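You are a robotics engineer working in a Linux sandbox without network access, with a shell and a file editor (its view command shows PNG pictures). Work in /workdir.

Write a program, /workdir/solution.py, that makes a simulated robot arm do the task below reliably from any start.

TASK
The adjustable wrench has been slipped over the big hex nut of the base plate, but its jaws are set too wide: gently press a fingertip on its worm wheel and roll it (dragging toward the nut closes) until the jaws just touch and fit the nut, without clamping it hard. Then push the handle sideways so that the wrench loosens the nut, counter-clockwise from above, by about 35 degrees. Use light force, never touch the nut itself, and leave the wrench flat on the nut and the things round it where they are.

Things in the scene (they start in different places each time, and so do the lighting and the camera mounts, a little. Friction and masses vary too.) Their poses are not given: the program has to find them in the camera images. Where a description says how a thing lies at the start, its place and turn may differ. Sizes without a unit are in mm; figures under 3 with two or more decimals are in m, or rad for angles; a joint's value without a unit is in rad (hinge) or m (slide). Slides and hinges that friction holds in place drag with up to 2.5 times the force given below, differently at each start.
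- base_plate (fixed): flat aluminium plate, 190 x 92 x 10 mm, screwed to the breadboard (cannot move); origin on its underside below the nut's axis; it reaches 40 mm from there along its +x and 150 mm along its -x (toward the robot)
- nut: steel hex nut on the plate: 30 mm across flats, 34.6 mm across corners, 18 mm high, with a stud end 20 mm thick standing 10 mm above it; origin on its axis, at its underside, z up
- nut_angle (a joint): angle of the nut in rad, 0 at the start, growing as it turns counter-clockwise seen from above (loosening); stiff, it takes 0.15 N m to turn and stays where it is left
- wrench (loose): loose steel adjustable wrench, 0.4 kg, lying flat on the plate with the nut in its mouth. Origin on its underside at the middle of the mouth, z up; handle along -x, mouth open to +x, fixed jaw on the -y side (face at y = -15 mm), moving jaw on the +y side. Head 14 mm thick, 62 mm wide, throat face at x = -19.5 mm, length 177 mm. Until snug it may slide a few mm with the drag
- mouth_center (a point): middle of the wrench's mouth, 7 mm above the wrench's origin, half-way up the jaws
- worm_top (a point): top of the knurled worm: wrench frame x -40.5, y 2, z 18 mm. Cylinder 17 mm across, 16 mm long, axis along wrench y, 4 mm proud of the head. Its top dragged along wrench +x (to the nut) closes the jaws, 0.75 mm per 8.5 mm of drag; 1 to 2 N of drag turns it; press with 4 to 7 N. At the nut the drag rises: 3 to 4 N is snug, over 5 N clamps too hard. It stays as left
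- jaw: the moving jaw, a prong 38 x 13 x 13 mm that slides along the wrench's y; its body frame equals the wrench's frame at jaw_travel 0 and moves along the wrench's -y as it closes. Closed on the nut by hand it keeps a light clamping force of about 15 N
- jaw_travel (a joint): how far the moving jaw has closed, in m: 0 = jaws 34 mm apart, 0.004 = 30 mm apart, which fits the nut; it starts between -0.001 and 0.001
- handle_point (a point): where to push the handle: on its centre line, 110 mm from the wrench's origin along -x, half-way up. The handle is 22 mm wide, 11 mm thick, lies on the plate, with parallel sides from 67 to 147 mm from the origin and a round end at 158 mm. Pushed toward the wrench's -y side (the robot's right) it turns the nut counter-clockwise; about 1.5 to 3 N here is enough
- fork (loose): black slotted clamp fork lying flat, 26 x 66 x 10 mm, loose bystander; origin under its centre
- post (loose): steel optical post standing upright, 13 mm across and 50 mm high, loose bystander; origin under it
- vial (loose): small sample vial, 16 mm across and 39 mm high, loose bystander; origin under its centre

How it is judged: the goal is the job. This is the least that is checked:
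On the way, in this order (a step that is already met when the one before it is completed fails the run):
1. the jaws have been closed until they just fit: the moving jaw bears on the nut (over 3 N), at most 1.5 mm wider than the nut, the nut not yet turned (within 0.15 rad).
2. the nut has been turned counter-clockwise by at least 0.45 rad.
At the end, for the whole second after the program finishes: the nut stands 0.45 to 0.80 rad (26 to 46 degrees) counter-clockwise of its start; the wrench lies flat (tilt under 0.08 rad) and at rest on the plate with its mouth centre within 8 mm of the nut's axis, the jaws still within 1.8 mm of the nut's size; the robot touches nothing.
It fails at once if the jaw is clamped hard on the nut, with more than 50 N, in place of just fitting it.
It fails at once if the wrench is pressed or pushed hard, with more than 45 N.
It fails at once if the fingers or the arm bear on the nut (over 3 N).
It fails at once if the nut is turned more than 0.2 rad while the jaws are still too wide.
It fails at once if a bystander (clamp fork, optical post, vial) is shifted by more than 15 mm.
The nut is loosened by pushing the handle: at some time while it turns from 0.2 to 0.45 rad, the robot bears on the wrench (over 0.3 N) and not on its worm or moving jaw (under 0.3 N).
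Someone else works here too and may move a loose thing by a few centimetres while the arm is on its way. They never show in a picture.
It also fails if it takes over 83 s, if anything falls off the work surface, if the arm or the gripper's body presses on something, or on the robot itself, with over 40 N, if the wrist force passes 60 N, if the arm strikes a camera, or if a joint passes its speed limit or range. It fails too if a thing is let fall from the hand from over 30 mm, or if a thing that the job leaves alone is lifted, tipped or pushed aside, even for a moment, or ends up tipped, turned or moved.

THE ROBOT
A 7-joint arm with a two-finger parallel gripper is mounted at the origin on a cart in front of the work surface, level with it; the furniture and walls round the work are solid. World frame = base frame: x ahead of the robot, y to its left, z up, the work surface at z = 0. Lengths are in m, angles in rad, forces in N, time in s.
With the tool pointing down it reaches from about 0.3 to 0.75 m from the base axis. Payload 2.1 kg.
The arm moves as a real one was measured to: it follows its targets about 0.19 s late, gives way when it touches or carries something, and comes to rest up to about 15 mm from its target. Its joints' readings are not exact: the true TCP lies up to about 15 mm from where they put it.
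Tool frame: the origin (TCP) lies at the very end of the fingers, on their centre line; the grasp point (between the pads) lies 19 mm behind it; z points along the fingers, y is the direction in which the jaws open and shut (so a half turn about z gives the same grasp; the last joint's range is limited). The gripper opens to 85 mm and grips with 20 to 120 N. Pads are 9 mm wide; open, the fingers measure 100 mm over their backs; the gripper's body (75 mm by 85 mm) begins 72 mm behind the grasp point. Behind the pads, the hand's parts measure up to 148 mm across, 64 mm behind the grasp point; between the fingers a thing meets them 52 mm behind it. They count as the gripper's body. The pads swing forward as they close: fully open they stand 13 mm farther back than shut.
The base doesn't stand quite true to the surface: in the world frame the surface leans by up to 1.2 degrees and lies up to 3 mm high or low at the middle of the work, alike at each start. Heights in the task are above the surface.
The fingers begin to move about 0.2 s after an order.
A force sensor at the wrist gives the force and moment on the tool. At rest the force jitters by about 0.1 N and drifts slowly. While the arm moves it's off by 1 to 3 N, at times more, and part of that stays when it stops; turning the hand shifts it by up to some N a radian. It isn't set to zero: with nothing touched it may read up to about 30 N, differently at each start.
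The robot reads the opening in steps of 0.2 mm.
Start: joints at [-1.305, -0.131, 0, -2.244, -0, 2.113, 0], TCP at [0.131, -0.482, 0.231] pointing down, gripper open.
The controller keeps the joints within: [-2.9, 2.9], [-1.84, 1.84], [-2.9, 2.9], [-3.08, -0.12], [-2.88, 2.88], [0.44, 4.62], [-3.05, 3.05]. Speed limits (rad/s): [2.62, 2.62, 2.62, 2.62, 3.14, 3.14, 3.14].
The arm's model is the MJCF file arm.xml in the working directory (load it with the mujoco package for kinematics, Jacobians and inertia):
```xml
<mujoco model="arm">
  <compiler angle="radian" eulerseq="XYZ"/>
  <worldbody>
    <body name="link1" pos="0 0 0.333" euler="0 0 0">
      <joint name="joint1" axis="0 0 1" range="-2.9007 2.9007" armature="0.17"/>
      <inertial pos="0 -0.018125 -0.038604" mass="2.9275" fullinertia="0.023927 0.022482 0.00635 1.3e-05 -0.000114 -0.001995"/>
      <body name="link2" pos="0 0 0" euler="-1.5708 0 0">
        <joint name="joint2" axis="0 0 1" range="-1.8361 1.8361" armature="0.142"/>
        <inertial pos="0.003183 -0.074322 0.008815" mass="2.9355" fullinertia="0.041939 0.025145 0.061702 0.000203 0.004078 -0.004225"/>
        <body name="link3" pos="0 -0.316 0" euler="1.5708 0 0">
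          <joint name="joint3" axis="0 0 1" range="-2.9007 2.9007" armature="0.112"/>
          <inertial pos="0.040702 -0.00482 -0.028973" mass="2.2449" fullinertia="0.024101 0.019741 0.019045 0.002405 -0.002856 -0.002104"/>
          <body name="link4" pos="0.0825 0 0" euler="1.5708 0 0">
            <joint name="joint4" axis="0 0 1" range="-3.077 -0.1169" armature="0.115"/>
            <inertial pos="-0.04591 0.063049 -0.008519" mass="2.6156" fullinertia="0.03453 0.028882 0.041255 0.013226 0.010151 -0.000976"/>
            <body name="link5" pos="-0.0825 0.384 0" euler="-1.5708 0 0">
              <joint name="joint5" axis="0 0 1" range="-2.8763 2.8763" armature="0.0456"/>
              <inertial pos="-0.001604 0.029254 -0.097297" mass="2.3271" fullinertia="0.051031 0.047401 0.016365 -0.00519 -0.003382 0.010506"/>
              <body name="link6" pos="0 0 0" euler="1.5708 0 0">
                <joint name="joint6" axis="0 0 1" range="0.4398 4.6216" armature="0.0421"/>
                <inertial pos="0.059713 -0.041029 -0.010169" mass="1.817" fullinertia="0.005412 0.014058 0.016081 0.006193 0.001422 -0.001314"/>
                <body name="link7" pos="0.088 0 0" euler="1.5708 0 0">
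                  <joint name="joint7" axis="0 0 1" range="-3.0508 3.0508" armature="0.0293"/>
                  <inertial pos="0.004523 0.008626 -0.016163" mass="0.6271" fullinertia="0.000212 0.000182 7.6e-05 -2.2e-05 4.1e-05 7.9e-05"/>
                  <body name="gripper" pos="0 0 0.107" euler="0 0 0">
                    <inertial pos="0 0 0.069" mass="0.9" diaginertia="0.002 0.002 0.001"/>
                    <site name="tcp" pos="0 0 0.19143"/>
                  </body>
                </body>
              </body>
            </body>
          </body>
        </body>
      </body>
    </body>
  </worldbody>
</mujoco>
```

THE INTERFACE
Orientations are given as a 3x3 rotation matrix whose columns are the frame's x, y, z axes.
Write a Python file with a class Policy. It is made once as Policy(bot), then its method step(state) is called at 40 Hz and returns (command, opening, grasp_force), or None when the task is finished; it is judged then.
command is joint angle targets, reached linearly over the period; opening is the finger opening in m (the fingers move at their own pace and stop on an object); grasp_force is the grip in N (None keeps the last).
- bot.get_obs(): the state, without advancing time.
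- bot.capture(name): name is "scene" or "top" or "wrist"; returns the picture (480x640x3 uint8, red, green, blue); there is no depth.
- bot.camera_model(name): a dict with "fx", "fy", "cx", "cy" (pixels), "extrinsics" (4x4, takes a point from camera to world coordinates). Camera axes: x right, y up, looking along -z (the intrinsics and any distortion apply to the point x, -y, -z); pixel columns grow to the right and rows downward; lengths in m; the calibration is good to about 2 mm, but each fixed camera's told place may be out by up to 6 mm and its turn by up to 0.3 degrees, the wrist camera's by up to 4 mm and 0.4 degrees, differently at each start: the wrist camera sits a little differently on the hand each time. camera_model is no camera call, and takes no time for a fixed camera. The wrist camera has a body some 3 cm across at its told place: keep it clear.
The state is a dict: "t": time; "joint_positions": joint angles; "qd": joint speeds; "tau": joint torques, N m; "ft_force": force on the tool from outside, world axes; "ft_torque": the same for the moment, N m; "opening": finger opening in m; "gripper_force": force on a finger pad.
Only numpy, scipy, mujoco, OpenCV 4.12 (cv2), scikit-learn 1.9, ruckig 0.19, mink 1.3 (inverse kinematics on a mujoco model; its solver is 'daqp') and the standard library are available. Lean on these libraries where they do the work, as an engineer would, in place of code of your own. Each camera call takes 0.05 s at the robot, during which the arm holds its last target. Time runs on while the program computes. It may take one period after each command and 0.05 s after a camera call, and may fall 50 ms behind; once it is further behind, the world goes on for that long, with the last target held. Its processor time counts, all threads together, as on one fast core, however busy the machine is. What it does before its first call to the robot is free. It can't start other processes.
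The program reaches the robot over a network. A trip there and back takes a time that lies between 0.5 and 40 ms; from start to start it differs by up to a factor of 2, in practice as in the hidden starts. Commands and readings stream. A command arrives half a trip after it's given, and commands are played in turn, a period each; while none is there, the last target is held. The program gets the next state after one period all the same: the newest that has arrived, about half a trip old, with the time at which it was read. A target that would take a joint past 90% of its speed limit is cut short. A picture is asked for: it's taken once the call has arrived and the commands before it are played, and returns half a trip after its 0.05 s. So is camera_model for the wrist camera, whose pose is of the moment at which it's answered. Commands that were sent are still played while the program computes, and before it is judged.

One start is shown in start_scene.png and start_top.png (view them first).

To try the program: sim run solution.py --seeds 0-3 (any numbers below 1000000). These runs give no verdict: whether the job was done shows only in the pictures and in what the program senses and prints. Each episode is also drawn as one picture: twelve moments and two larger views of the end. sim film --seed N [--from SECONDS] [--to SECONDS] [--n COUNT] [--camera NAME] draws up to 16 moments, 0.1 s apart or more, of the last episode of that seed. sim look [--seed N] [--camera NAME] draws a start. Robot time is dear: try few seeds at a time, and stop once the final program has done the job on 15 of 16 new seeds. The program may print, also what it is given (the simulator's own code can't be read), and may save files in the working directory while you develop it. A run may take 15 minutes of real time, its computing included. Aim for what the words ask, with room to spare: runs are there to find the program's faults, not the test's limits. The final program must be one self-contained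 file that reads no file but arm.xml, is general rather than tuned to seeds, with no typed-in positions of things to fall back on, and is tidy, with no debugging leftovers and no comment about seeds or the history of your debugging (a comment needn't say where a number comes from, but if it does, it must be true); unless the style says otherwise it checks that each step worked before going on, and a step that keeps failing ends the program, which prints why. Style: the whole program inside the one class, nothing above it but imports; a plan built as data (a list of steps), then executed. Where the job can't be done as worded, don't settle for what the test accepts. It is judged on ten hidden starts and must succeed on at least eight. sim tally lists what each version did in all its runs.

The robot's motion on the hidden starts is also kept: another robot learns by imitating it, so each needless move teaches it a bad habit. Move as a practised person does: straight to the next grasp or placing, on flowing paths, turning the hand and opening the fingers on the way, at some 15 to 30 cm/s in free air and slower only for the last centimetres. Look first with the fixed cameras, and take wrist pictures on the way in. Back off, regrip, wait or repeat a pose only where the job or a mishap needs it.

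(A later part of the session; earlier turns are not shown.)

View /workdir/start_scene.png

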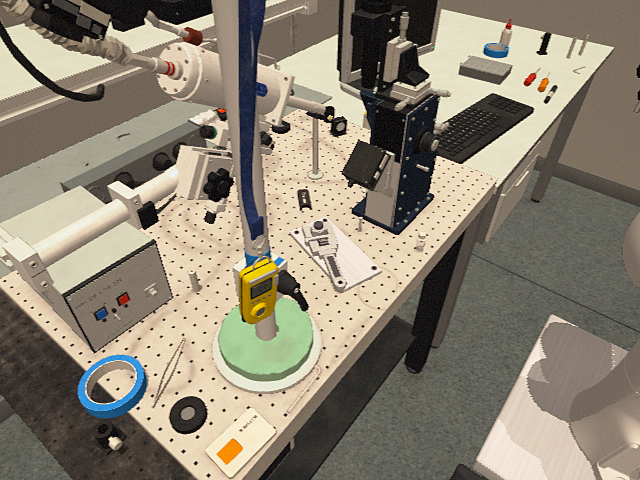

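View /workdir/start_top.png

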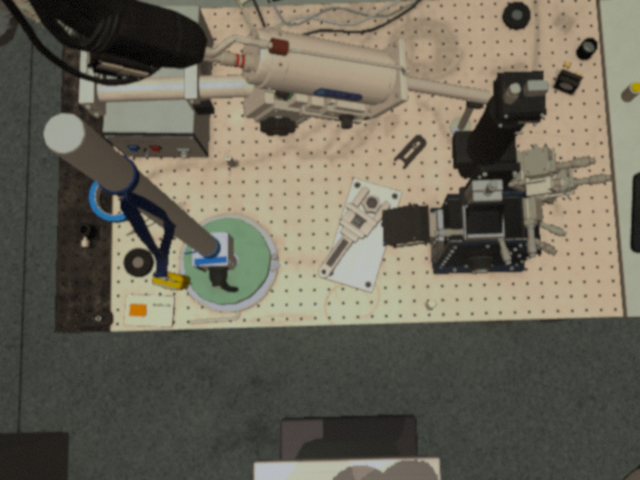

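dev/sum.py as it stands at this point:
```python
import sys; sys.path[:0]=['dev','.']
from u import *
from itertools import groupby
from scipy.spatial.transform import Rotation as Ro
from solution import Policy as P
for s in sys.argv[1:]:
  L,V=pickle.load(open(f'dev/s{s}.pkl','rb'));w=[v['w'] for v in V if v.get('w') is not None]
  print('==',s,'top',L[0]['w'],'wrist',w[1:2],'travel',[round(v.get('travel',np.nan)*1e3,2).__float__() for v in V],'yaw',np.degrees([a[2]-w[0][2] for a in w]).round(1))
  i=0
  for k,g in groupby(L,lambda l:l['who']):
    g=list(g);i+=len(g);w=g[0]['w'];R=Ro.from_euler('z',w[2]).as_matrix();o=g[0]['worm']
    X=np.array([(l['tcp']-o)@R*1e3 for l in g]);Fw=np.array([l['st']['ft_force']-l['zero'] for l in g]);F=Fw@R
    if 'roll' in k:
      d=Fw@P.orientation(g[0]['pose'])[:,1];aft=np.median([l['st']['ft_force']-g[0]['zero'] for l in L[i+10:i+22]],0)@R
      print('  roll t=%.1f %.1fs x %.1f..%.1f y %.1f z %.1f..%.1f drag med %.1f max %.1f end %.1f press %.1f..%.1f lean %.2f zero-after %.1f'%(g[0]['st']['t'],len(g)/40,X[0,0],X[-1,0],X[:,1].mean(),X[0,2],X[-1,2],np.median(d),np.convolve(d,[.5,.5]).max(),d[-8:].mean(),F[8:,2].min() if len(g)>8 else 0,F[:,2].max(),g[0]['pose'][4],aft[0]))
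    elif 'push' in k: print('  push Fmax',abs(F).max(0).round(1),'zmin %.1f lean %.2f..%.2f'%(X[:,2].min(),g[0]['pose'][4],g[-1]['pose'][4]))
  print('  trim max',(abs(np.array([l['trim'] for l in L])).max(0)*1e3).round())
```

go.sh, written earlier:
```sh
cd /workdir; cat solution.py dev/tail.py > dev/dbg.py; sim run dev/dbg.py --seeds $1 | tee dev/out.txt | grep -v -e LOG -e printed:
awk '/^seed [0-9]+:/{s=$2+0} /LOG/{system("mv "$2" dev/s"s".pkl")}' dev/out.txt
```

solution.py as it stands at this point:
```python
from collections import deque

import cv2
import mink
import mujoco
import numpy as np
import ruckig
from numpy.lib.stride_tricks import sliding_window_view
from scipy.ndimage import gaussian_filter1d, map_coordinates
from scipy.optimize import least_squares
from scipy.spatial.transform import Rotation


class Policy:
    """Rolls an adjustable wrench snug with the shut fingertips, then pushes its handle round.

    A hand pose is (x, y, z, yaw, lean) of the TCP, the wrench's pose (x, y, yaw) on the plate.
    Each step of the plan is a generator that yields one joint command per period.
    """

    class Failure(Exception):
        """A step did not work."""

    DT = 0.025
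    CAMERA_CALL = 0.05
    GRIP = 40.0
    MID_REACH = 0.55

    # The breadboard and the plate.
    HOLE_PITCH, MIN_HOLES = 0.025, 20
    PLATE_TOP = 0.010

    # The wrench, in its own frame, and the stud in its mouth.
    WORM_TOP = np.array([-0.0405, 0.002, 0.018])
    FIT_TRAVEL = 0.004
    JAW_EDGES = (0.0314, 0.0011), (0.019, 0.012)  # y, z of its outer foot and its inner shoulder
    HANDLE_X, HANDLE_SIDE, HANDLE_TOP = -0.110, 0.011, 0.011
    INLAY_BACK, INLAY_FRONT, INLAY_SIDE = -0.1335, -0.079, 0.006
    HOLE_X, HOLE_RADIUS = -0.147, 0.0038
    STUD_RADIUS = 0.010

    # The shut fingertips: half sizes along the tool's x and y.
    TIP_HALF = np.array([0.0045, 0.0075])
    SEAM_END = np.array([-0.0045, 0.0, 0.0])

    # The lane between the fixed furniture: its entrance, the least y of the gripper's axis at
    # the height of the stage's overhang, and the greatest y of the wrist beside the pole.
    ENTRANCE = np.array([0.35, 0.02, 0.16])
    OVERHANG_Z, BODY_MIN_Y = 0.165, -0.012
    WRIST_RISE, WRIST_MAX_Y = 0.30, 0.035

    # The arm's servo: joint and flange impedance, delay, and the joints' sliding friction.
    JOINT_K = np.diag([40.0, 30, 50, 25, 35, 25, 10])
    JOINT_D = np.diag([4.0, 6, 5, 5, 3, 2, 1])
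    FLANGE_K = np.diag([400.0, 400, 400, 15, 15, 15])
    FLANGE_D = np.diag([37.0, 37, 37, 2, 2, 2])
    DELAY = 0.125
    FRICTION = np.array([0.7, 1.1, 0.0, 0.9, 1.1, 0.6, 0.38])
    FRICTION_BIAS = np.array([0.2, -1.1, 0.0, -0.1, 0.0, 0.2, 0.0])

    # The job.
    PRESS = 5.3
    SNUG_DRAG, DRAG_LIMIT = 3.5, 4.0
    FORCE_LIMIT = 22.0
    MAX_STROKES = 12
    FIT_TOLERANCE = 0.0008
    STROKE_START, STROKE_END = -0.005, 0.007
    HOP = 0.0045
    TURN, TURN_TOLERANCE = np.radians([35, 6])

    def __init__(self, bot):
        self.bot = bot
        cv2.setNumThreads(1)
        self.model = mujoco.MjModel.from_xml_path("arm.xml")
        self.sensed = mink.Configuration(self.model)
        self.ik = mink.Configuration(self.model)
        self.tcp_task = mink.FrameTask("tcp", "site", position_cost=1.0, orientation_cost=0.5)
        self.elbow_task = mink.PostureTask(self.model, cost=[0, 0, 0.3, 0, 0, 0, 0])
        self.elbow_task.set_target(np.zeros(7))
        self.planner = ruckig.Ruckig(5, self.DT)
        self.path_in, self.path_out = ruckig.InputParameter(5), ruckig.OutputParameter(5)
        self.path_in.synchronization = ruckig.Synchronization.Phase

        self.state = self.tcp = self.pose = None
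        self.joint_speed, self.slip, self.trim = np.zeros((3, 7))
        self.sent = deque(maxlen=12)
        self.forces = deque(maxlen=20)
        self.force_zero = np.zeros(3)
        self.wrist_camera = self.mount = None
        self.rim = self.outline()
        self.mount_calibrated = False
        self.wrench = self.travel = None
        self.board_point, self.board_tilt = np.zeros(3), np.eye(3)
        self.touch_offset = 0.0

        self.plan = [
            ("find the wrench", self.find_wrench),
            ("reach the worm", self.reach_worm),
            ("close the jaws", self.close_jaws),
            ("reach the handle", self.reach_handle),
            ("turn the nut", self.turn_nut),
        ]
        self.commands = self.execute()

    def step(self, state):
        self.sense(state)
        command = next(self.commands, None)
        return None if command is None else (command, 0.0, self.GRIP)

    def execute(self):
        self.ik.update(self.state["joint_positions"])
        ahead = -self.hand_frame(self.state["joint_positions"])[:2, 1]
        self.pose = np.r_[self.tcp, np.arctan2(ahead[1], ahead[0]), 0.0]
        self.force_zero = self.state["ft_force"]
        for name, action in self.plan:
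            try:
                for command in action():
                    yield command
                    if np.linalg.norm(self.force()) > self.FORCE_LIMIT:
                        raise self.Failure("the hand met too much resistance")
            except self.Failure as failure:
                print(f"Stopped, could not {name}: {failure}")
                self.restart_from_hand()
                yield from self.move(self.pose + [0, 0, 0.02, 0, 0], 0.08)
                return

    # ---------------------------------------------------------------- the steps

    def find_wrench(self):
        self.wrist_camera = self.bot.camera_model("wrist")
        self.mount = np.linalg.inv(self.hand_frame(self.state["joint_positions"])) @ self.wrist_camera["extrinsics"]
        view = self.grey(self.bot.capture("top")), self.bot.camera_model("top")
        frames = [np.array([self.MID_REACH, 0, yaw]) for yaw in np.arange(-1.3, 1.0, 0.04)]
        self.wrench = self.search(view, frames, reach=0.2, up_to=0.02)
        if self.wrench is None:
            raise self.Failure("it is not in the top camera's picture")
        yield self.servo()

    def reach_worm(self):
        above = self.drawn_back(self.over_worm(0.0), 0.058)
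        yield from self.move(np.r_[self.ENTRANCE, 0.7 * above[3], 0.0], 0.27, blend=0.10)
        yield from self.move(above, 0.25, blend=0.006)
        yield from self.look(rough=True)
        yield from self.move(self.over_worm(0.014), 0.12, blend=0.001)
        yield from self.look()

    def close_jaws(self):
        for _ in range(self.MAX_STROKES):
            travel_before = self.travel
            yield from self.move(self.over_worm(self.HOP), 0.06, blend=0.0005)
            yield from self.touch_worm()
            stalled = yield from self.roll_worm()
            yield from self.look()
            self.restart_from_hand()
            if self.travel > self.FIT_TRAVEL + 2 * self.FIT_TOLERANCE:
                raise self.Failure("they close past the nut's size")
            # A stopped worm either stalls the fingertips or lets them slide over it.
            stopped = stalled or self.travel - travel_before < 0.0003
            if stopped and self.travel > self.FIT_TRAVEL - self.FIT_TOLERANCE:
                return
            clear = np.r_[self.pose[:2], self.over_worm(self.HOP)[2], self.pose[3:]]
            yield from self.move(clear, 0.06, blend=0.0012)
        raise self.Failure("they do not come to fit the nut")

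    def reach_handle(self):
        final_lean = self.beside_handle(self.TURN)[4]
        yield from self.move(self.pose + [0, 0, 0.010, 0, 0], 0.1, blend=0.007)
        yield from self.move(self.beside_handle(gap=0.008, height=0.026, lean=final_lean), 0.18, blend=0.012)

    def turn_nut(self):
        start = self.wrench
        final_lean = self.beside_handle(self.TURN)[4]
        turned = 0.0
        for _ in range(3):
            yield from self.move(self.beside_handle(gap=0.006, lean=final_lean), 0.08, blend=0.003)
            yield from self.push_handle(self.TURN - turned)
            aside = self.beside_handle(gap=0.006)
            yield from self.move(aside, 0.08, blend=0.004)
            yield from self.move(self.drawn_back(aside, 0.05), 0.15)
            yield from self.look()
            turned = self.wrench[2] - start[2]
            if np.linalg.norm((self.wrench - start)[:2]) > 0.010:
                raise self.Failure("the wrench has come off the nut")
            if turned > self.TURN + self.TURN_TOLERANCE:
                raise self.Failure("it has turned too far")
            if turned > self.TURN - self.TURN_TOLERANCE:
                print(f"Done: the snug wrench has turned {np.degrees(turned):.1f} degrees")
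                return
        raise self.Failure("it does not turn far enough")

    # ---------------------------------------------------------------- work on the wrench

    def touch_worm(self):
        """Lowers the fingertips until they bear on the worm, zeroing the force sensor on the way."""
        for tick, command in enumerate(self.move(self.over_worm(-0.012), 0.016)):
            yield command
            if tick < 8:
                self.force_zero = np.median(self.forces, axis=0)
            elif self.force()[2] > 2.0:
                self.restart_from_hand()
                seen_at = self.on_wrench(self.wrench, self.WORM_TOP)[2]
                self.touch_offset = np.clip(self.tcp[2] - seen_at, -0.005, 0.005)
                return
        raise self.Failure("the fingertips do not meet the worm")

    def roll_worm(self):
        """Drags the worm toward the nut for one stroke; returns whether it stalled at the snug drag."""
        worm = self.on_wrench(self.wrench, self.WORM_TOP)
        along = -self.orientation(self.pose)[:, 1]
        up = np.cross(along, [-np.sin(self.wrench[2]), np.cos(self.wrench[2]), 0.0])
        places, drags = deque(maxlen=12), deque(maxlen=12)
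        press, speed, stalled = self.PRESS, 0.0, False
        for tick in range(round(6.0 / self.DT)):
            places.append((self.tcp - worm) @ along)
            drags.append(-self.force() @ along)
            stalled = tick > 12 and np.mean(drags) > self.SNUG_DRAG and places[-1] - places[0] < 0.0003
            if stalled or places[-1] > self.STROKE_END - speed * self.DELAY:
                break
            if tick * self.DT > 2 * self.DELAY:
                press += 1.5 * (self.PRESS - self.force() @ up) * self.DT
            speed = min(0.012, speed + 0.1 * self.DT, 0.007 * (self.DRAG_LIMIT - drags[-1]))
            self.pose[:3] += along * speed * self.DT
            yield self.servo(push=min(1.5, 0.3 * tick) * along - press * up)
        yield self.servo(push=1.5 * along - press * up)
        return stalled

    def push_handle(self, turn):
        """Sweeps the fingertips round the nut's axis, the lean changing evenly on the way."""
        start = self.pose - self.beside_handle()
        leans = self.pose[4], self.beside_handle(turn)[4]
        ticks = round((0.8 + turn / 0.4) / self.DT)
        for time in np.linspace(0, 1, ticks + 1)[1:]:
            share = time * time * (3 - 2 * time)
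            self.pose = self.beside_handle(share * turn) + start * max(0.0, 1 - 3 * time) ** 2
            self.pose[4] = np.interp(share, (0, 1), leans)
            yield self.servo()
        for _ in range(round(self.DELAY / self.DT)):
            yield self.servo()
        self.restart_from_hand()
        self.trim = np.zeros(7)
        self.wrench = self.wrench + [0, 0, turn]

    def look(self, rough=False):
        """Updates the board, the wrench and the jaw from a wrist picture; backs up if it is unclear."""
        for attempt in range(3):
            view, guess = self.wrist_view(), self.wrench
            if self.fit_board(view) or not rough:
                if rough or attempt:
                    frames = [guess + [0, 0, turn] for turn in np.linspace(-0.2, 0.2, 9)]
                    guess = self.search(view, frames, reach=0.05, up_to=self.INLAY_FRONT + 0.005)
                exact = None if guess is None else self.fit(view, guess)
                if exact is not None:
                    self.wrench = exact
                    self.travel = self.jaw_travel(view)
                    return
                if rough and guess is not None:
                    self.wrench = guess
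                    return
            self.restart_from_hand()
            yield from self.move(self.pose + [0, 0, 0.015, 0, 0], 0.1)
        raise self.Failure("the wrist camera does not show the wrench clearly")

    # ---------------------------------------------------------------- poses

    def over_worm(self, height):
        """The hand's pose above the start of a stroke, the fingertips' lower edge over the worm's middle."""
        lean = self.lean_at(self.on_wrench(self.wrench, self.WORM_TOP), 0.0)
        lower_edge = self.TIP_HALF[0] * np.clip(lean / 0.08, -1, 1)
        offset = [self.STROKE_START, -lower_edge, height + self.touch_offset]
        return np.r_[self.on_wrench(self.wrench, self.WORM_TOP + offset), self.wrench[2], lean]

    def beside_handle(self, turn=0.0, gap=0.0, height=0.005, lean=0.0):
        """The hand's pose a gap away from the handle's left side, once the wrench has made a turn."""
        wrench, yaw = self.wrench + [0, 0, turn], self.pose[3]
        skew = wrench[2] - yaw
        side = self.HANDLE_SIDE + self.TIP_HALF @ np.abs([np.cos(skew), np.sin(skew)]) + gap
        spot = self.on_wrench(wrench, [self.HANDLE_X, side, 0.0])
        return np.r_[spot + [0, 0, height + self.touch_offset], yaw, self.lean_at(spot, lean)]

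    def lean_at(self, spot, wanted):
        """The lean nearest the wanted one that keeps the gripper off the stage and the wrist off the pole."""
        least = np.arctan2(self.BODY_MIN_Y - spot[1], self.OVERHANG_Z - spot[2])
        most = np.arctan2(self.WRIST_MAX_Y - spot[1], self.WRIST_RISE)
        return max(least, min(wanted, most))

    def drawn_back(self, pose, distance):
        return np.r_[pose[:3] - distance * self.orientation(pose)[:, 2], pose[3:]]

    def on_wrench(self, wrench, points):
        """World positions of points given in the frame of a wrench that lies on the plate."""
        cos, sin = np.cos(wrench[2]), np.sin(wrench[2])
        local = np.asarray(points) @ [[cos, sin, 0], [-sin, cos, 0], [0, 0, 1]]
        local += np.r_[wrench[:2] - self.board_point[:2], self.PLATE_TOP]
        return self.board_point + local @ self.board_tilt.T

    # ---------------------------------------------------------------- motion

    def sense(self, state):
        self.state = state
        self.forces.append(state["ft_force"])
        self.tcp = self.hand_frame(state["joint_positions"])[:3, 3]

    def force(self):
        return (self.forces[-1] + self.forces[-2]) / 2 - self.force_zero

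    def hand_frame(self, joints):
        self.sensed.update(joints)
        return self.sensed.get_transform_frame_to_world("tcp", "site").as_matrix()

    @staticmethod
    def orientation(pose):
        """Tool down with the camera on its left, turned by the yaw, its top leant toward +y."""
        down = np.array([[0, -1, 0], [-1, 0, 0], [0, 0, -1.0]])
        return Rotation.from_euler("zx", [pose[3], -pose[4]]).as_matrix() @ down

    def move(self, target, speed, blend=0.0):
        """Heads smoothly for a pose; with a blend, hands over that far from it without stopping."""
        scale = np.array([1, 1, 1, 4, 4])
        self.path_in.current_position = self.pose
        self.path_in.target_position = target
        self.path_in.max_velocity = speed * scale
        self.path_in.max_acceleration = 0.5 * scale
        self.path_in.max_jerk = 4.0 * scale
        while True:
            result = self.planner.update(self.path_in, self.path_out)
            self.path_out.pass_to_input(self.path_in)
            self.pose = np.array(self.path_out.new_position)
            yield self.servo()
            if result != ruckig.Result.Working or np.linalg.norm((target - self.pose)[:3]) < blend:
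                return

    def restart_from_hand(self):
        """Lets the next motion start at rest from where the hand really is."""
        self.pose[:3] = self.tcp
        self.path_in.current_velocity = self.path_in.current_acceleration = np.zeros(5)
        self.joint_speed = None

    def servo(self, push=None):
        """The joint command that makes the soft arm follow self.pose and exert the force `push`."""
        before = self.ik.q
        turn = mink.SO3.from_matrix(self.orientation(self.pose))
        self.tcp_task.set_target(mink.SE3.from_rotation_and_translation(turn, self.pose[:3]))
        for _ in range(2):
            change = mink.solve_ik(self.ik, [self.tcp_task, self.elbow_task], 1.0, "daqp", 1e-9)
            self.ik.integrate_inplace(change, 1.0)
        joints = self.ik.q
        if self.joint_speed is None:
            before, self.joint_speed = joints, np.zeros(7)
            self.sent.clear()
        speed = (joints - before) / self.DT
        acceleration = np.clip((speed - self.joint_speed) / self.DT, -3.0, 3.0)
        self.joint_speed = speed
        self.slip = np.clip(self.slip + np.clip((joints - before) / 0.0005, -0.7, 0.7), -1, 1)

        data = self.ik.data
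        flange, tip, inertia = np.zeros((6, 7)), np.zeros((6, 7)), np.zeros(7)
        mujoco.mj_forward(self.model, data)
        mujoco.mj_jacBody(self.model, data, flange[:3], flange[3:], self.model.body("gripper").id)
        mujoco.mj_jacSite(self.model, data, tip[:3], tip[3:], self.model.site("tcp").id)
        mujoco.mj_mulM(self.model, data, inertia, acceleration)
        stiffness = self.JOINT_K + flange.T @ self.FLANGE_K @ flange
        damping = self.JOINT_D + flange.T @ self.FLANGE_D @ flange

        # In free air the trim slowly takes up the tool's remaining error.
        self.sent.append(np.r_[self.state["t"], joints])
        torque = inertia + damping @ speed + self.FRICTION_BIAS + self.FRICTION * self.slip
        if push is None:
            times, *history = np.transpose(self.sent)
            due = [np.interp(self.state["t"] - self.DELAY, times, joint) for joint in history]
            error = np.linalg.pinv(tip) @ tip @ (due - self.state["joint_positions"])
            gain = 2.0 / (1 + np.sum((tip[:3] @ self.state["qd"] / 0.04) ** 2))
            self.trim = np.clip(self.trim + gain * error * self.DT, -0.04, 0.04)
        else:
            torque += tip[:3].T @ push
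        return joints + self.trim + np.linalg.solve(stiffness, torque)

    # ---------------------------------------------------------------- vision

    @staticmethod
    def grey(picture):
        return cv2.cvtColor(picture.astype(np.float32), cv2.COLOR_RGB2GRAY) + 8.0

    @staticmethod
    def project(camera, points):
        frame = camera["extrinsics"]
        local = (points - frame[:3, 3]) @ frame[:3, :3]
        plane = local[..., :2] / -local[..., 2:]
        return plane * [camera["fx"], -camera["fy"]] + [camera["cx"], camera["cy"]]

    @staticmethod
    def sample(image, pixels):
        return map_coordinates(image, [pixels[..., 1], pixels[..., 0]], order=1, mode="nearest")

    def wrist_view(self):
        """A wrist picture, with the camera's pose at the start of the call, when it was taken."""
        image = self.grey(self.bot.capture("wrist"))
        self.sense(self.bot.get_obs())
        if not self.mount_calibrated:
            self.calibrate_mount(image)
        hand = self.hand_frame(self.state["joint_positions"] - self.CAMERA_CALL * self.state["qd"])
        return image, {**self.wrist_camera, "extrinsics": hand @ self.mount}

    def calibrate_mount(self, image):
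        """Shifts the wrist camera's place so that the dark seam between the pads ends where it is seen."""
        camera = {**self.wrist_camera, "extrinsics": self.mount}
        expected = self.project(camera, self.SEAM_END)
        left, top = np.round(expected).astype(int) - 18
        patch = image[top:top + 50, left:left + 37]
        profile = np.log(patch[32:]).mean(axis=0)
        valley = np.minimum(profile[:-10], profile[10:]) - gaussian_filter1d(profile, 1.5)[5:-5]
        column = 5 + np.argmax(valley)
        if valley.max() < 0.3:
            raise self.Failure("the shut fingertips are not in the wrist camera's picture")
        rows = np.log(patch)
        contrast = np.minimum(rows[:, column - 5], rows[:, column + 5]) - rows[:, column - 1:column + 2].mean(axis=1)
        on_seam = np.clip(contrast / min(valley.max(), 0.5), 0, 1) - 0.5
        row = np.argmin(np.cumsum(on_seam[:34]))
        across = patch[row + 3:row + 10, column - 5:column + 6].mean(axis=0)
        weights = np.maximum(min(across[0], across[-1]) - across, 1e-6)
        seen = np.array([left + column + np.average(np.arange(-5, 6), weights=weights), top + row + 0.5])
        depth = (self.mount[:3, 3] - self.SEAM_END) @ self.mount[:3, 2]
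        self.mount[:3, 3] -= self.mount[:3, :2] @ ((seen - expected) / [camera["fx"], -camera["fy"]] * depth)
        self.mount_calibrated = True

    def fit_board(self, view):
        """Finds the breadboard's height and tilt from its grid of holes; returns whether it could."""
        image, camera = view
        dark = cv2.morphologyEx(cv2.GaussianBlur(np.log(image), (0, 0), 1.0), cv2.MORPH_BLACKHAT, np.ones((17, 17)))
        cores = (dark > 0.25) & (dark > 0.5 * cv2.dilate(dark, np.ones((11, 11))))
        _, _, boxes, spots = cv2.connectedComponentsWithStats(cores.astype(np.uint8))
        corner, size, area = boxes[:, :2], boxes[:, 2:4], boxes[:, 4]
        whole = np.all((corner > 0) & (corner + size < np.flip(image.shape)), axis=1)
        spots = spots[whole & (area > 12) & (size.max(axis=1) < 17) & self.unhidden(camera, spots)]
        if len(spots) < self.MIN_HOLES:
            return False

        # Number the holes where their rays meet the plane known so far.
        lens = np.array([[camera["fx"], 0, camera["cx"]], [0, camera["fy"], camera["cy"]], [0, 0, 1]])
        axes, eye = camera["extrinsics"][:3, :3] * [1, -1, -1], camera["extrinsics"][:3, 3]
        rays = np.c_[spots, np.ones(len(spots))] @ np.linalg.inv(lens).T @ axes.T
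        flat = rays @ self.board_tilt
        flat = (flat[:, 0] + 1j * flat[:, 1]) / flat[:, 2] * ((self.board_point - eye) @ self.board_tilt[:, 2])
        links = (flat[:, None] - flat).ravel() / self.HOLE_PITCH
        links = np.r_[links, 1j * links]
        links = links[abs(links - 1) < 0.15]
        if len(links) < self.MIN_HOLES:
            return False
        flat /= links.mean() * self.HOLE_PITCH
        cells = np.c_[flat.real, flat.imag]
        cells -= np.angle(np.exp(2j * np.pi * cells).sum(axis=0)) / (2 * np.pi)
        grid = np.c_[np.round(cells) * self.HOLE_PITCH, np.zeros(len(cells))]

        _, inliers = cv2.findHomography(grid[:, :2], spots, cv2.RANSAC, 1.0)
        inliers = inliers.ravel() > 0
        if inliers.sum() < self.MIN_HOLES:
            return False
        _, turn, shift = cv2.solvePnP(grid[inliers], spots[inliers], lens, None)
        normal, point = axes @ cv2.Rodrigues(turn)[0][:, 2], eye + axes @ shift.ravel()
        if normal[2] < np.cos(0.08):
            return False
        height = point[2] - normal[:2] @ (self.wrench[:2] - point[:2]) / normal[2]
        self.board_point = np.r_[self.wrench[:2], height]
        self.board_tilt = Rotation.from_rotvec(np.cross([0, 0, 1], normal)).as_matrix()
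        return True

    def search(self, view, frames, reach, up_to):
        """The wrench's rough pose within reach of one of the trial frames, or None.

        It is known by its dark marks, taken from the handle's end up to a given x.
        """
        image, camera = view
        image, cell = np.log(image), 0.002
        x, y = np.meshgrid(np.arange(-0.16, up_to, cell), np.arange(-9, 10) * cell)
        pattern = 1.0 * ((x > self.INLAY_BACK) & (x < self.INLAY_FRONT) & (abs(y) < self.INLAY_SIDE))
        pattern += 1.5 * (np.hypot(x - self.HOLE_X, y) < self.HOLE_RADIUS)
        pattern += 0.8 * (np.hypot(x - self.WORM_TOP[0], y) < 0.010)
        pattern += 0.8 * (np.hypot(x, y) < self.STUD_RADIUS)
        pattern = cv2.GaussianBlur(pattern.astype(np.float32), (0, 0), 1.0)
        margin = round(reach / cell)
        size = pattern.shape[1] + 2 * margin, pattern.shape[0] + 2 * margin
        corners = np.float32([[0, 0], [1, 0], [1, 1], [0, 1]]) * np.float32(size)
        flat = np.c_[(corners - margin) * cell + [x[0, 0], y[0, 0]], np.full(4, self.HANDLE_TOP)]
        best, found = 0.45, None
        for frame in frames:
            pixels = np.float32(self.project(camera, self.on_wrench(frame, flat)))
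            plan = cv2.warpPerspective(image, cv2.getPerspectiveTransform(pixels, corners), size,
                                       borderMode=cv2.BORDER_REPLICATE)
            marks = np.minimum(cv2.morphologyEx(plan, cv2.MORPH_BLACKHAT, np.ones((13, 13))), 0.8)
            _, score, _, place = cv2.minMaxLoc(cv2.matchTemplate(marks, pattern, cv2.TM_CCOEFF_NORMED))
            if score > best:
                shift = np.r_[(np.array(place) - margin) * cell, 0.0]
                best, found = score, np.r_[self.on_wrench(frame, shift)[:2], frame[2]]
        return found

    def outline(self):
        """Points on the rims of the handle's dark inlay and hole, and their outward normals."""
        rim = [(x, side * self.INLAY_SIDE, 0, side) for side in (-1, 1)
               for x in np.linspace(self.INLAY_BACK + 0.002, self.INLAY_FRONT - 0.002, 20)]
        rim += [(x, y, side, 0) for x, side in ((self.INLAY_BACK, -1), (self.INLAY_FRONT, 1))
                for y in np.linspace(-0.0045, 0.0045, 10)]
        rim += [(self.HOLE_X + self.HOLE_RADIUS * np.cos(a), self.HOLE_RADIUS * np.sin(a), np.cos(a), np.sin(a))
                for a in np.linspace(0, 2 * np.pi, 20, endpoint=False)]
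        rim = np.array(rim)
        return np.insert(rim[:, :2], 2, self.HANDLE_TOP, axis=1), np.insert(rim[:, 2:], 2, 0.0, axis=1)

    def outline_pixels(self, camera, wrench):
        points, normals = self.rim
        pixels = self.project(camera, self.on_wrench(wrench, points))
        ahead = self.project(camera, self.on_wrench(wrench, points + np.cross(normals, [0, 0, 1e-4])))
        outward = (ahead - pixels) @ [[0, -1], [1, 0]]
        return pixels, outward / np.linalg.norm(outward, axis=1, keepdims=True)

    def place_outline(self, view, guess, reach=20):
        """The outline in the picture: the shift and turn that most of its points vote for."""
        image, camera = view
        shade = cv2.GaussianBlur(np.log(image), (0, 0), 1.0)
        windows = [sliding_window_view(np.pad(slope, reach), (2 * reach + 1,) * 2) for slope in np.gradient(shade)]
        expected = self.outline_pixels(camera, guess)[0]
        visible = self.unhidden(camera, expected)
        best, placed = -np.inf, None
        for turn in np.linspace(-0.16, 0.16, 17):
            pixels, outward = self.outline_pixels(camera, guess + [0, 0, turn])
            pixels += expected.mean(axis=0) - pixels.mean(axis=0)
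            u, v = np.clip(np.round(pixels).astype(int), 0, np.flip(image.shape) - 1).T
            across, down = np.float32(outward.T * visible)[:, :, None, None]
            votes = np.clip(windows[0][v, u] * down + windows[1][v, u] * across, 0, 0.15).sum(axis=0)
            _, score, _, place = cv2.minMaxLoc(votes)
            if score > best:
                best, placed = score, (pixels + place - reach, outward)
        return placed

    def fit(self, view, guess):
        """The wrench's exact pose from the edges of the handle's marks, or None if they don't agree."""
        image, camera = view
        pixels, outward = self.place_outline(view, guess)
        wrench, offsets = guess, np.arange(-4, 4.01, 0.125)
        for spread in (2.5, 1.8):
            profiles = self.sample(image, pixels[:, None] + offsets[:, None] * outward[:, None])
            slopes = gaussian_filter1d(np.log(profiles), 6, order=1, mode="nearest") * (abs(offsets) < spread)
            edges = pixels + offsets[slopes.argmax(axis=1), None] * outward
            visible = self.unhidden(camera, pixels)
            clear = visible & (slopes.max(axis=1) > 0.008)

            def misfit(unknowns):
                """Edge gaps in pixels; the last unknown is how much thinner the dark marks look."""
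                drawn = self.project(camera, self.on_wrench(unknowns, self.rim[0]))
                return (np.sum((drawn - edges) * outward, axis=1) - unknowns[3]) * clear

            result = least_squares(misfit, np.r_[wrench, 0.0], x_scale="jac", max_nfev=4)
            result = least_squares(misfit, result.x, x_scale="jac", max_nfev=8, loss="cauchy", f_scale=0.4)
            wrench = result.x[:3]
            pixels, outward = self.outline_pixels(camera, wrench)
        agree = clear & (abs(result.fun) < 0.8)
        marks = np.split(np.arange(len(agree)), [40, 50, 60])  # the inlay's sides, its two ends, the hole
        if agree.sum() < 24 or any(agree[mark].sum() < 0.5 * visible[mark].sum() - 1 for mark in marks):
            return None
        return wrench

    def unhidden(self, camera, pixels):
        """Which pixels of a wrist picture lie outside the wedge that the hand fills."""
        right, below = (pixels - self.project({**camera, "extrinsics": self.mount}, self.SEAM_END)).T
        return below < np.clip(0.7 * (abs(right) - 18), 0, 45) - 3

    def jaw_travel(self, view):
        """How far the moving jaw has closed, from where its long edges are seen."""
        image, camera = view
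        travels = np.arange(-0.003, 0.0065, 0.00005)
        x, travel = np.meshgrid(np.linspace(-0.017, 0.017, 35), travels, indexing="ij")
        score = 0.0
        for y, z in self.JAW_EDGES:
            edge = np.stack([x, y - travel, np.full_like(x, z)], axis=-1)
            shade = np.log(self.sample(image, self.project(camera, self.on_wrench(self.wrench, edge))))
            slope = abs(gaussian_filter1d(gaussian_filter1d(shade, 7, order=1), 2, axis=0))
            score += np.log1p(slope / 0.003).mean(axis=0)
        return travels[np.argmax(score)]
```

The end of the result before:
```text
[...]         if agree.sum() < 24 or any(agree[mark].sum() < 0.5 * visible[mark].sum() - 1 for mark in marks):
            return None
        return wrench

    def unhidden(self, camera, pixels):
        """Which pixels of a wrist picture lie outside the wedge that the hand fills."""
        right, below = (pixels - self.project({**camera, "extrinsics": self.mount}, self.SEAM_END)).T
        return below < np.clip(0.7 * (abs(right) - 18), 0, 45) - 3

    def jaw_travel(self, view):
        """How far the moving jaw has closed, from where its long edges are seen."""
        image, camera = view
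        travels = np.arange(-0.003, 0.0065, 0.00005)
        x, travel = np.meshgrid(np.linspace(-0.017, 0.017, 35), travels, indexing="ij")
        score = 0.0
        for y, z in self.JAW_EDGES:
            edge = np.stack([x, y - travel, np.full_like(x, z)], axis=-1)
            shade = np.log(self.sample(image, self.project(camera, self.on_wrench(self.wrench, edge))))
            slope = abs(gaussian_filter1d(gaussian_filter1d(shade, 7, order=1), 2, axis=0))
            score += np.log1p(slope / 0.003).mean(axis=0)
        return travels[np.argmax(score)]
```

```bash
cd /workdir; python - <<'E'
s=open('solution.py').read()
def rep(a,b):
    global s
    assert a in s,a
    s=s.replace(a,b)
rep("top + row + 0.5","top + row")
rep("for _ in range(self.MAX_STROKES):","for stroke in range(1, self.MAX_STROKES + 1):")
rep("if self.travel > self.FIT_TRAVEL + 2","if min(self.travel, travel_before) > self.FIT_TRAVEL + 2")
rep('''            stopped = stalled or self.travel - travel_before < 0.0003
            if stopped and''','''            slid = stroke >= self.ENOUGH_STROKES and self.travel - travel_before < 0.0003
            if (stalled or slid) and''')
rep("    MAX_STROKES = 12\n","    ENOUGH_STROKES, MAX_STROKES = 5, 10\n")
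rep("    # The shut fingertips: half sizes along the tool's x and y.","    # The shut fingertips, in the tool's frame: half sizes, and the camera's end of the seam between them.")
rep('''        start = self.pose - self.beside_handle()''','''        run_up = self.pose - self.beside_handle()''');rep("+ start * max","+ run_up * max")
rep("            speed = min(0.012,","            # The stroke slows as the drag nears its limit, so that it cannot clamp the nut.\n            speed = min(0.012,")
rep("min(1.5, 0.3 * tick) * along","min(1.0, tick / 5) * self.ROLL_DRAG * along");rep("push=1.5 * along","push=self.ROLL_DRAG * along")
rep("SNUG_DRAG, DRAG_LIMIT = 3.5","ROLL_DRAG, SNUG_DRAG, DRAG_LIMIT = 1.5, 3.5")
open('solution.py','w').write(s)
E
bash dev/go.sh 100-105; python dev/sum.py 100 101 102 103 104 105
```

```text
seed 100: ran (19.21 s, 0.16 s of it while the program computed)
  peaks (forces smoothed over 0.04 s; joint_speed as a share of its limit): {'wrist_N': 7.04, 'joint_speed': 0.43}
    Done: the snug wrench has turned 35.0 degrees
seed 101: ran (19.05 s, 0.1 s of it while the program computed)
  peaks (forces smoothed over 0.04 s; joint_speed as a share of its limit): {'wrist_N': 7.15, 'joint_speed': 0.42}
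    Done: the snug wrench has turned 35.4 degrees
seed 102: ran (19.68 s, 0.17 s of it while the program computed)
  peaks (forces smoothed over 0.04 s; joint_speed as a share of its limit): {'wrist_N': 6.52, 'joint_speed': 0.43}
    Done: the snug wrench has turned 36.8 degrees
seed 103: ran (19.17 s, 0.12 s of it while the program computed)
  peaks (forces smoothed over 0.04 s; joint_speed as a share of its limit): {'wrist_N': 7.03, 'joint_speed': 0.4}
    Done: the snug wrench has turned 33.6 degrees
seed 104: ran (19.77 s, 0.16 s of it while the program computed)
  peaks (forces smoothed over 0.04 s; joint_speed as a share of its limit): {'wrist_N': 7.06, 'joint_speed': 0.38}
    Done: the snug wrench has turned 34.6 degrees
seed 105: ran (19.68 s, 0.14 s of it while the program computed)
  peaks (forces smoothed over 0.04 s; joint_speed as a share of its limit): {'wrist_N': 6.97, 'joint_speed': 0.38}
    Done: the snug wrench has turned 34.1 degrees
seed 100 drawn, picture: /workdir/pics/film_34_100.png
seed 101 drawn, picture: /workdir/pics/film_34_101.png
seed 102 drawn, picture: /workdir/pics/film_34_102.png
seed 103 drawn, picture: /workdir/pics/film_34_103.png
seed 104 drawn, picture: /workdir/pics/film_34_104.png
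seed 105 drawn, picture: /workdir/pics/film_34_105.png
6 run
== 100 top [ 0.5705 -0.0408 -0.7   ] wrist [array([ 0.5777, -0.0339, -0.6979])] travel [nan, 0.65, 1.75, 2.75, 3.75, 4.05, 3.85] yaw [ 0.   0.   0.1  0.1  0.  35. ]
  roll t=4.9 1.2s x -5.7..5.6 y -0.3 z 0.2..0.1 drag med 2.0 max 2.4 end 1.9 press 4.8..6.5 lean 0.00 zero-after 0.3
  roll t=7.4 1.2s x -5.2..5.5 y -0.2 z -0.6..-0.7 drag med 1.9 max 2.3 end 1.8 press 4.7..6.5 lean 0.00 zero-after -0.0
  roll t=9.7 1.4s x -5.6..6.0 y -0.2 z -0.0..-0.1 drag med 2.1 max 2.7 end 2.4 press 4.7..6.6 lean 0.00 zero-after 0.4
  roll t=12.2 1.0s x -5.9..-4.7 y -0.3 z -0.5..-0.5 drag med 3.0 max 3.8 end 3.6 press 5.0..6.6 lean 0.00 zero-after 1.0
  push Fmax [1.5 4.  1.3] zmin -15.2 lean -0.06..0.00
  trim max [4. 9. 7. 9. 6. 9. 3.]
== 101 top [ 0.5809 -0.0221 -0.62  ] wrist [array([ 0.583 , -0.0258, -0.646 ])] travel [1.0, 1.2, 1.85, 2.85, 4.15, 4.3, 4.0] yaw [ 0.   0.1  0.1  0.2  0.1  0.3 35.7]
  roll t=5.0 1.2s x -5.7..5.6 y -0.7 z -1.0..-0.9 drag med 2.0 max 2.5 end 2.4 press 5.0..7.0 lean 0.00 zero-after 0.3
  roll t=7.3 1.2s x -4.9..5.5 y 0.5 z -1.4..-1.5 drag med 2.0 max 2.6 end 1.9 press 4.7..6.1 lean 0.00 zero-after 0.5
  roll t=9.7 1.3s x -5.5..5.6 y -0.2 z -0.8..-0.9 drag med 2.1 max 2.4 end 2.0 press 4.8..7.2 lean 0.00 zero-after -0.4
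  roll t=12.1 0.9s x -5.5..-4.4 y -0.5 z -1.5..-1.4 drag med 2.9 max 3.7 end 3.6 press 4.3..6.4 lean 0.00 zero-after 1.3
  push Fmax [1.6 4.3 1.9] zmin -16.3 lean -0.07..0.00
  trim max [ 4. 11.  6. 13.  6. 10.  2.]
== 102 top [ 0.6349 -0.0613 -0.74  ] wrist [array([ 0.6332, -0.069 , -0.7259])] travel [1.2, 1.25, 2.2, 3.25, nan, 4.3, 4.3, 5.25] yaw [ 0.   0.1  0.4  0.4  0.1  0.  36.8]
  roll t=5.0 1.2s x -6.3..5.2 y -5.0 z 1.7..2.9 drag med 2.1 max 2.4 end 2.2 press 3.4..6.2 lean 0.22 zero-after -0.1
  roll t=7.3 1.1s x -4.7..5.2 y -3.9 z 2.2..3.3 drag med 2.0 max 2.3 end 1.9 press 4.2..5.8 lean 0.22 zero-after 0.3
  roll t=9.5 1.3s x -5.5..5.2 y -4.5 z 2.1..3.3 drag med 2.2 max 2.8 end 2.1 press 4.3..6.1 lean 0.23 zero-after -0.3
  roll t=12.7 0.9s x -5.1..-4.5 y -4.7 z 1.8..1.8 drag med 3.2 max 3.7 end 3.6 press 4.8..6.6 lean 0.22 zero-after 0.6
  push Fmax [1.7 3.2 1.9] zmin -13.7 lean 0.05..0.17
  trim max [ 2. 10.  5. 13.  5.  6.  5.]
== 103 top [ 0.5985 -0.0447 -0.5   ] wrist [array([ 0.602 , -0.0611, -0.5119])] travel [0.75, 1.0, 1.85, 2.9, 4.2, 4.3, 4.6] yaw [ 0.   0.   0.   0.   0.2  0.2 33.8]
  roll t=5.0 1.2s x -5.5..5.5 y -4.4 z 0.2..1.1 drag med 2.1 max 2.6 end 2.1 press 3.9..6.4 lean 0.21 zero-after 0.6
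  roll t=7.3 1.2s x -5.2..5.8 y -4.2 z -0.3..0.5 drag med 2.2 max 2.6 end 2.0 press 4.1..6.3 lean 0.21 zero-after -0.1
  roll t=9.7 1.3s x -5.6..5.8 y -4.3 z -0.3..0.6 drag med 2.1 max 2.4 end 2.0 press 4.2..6.5 lean 0.21 zero-after 0.5
  roll t=12.1 1.0s x -5.6..-3.4 y -4.3 z -0.4..-0.2 drag med 2.3 max 3.7 end 3.6 press 4.6..6.4 lean 0.21 zero-after 1.0
  push Fmax [1.4 4.8 2.1] zmin -15.8 lean 0.08..0.27
  trim max [ 5.  9. 10. 10.  8. 15.  5.]
== 104 top [ 0.56   -0.0078 -0.34  ] wrist [array([ 0.5713, -0.0124, -0.3437])] travel [0.15, 0.35, 1.0, 2.2, 3.4, 3.9, 4.0] yaw [ 0.   0.1  0.1  0.1  0.1  0.1 34.7]
  roll t=4.9 1.2s x -5.3..5.6 y -0.5 z -0.7..-0.6 drag med 1.9 max 2.3 end 2.0 press 5.2..7.3 lean 0.00 zero-after -0.0
  roll t=7.3 1.3s x -5.5..5.8 y 0.3 z -1.2..-1.3 drag med 2.0 max 2.4 end 2.0 press 4.9..6.5 lean 0.00 zero-after 0.3
  roll t=9.8 1.3s x -5.8..5.6 y -0.2 z -1.3..-1.3 drag med 1.9 max 2.2 end 1.9 press 4.7..6.4 lean 0.00 zero-after -0.1
  roll t=12.2 1.4s x -5.8..1.1 y -0.2 z -1.2..-1.1 drag med 2.2 max 3.7 end 3.5 press 4.9..6.6 lean 0.00 zero-after 0.7
  push Fmax [1.7 5.2 2. ] zmin -16.0 lean -0.03..0.08
  trim max [ 8.  9. 11.  8.  9. 11.  2.]
== 105 top [ 0.5598 -0.0254 -0.26  ] wrist [array([ 0.5588, -0.0375, -0.253 ])] travel [0.5, 0.6, 1.25, 2.45, 4.0, 4.55, 4.3] yaw [ 0.   0.1  0.   0.1  0.3  0.6 34.7]
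  roll t=5.0 1.2s x -5.5..5.6 y -4.5 z -0.9..-0.6 drag med 2.2 max 2.5 end 2.3 press 5.0..7.1 lean 0.10 zero-after 0.1
  roll t=7.4 1.2s x -5.0..5.9 y -4.4 z -1.7..-1.6 drag med 2.0 max 2.5 end 2.0 press 4.6..6.4 lean 0.10 zero-after 0.3
  roll t=9.8 1.4s x -5.7..5.8 y -4.3 z -1.7..-1.6 drag med 2.2 max 2.7 end 2.2 press 4.5..6.6 lean 0.10 zero-after 0.1
  roll t=12.4 1.2s x -5.8..-0.4 y -4.4 z -1.9..-1.5 drag med 2.5 max 3.8 end 3.7 press 4.9..6.7 lean 0.10 zero-after 0.6
  push Fmax [1.6 4.1 2.5] zmin -16.6 lean 0.08..0.31
  trim max [ 5. 10.  9.  9. 10.  9.  3.]
```

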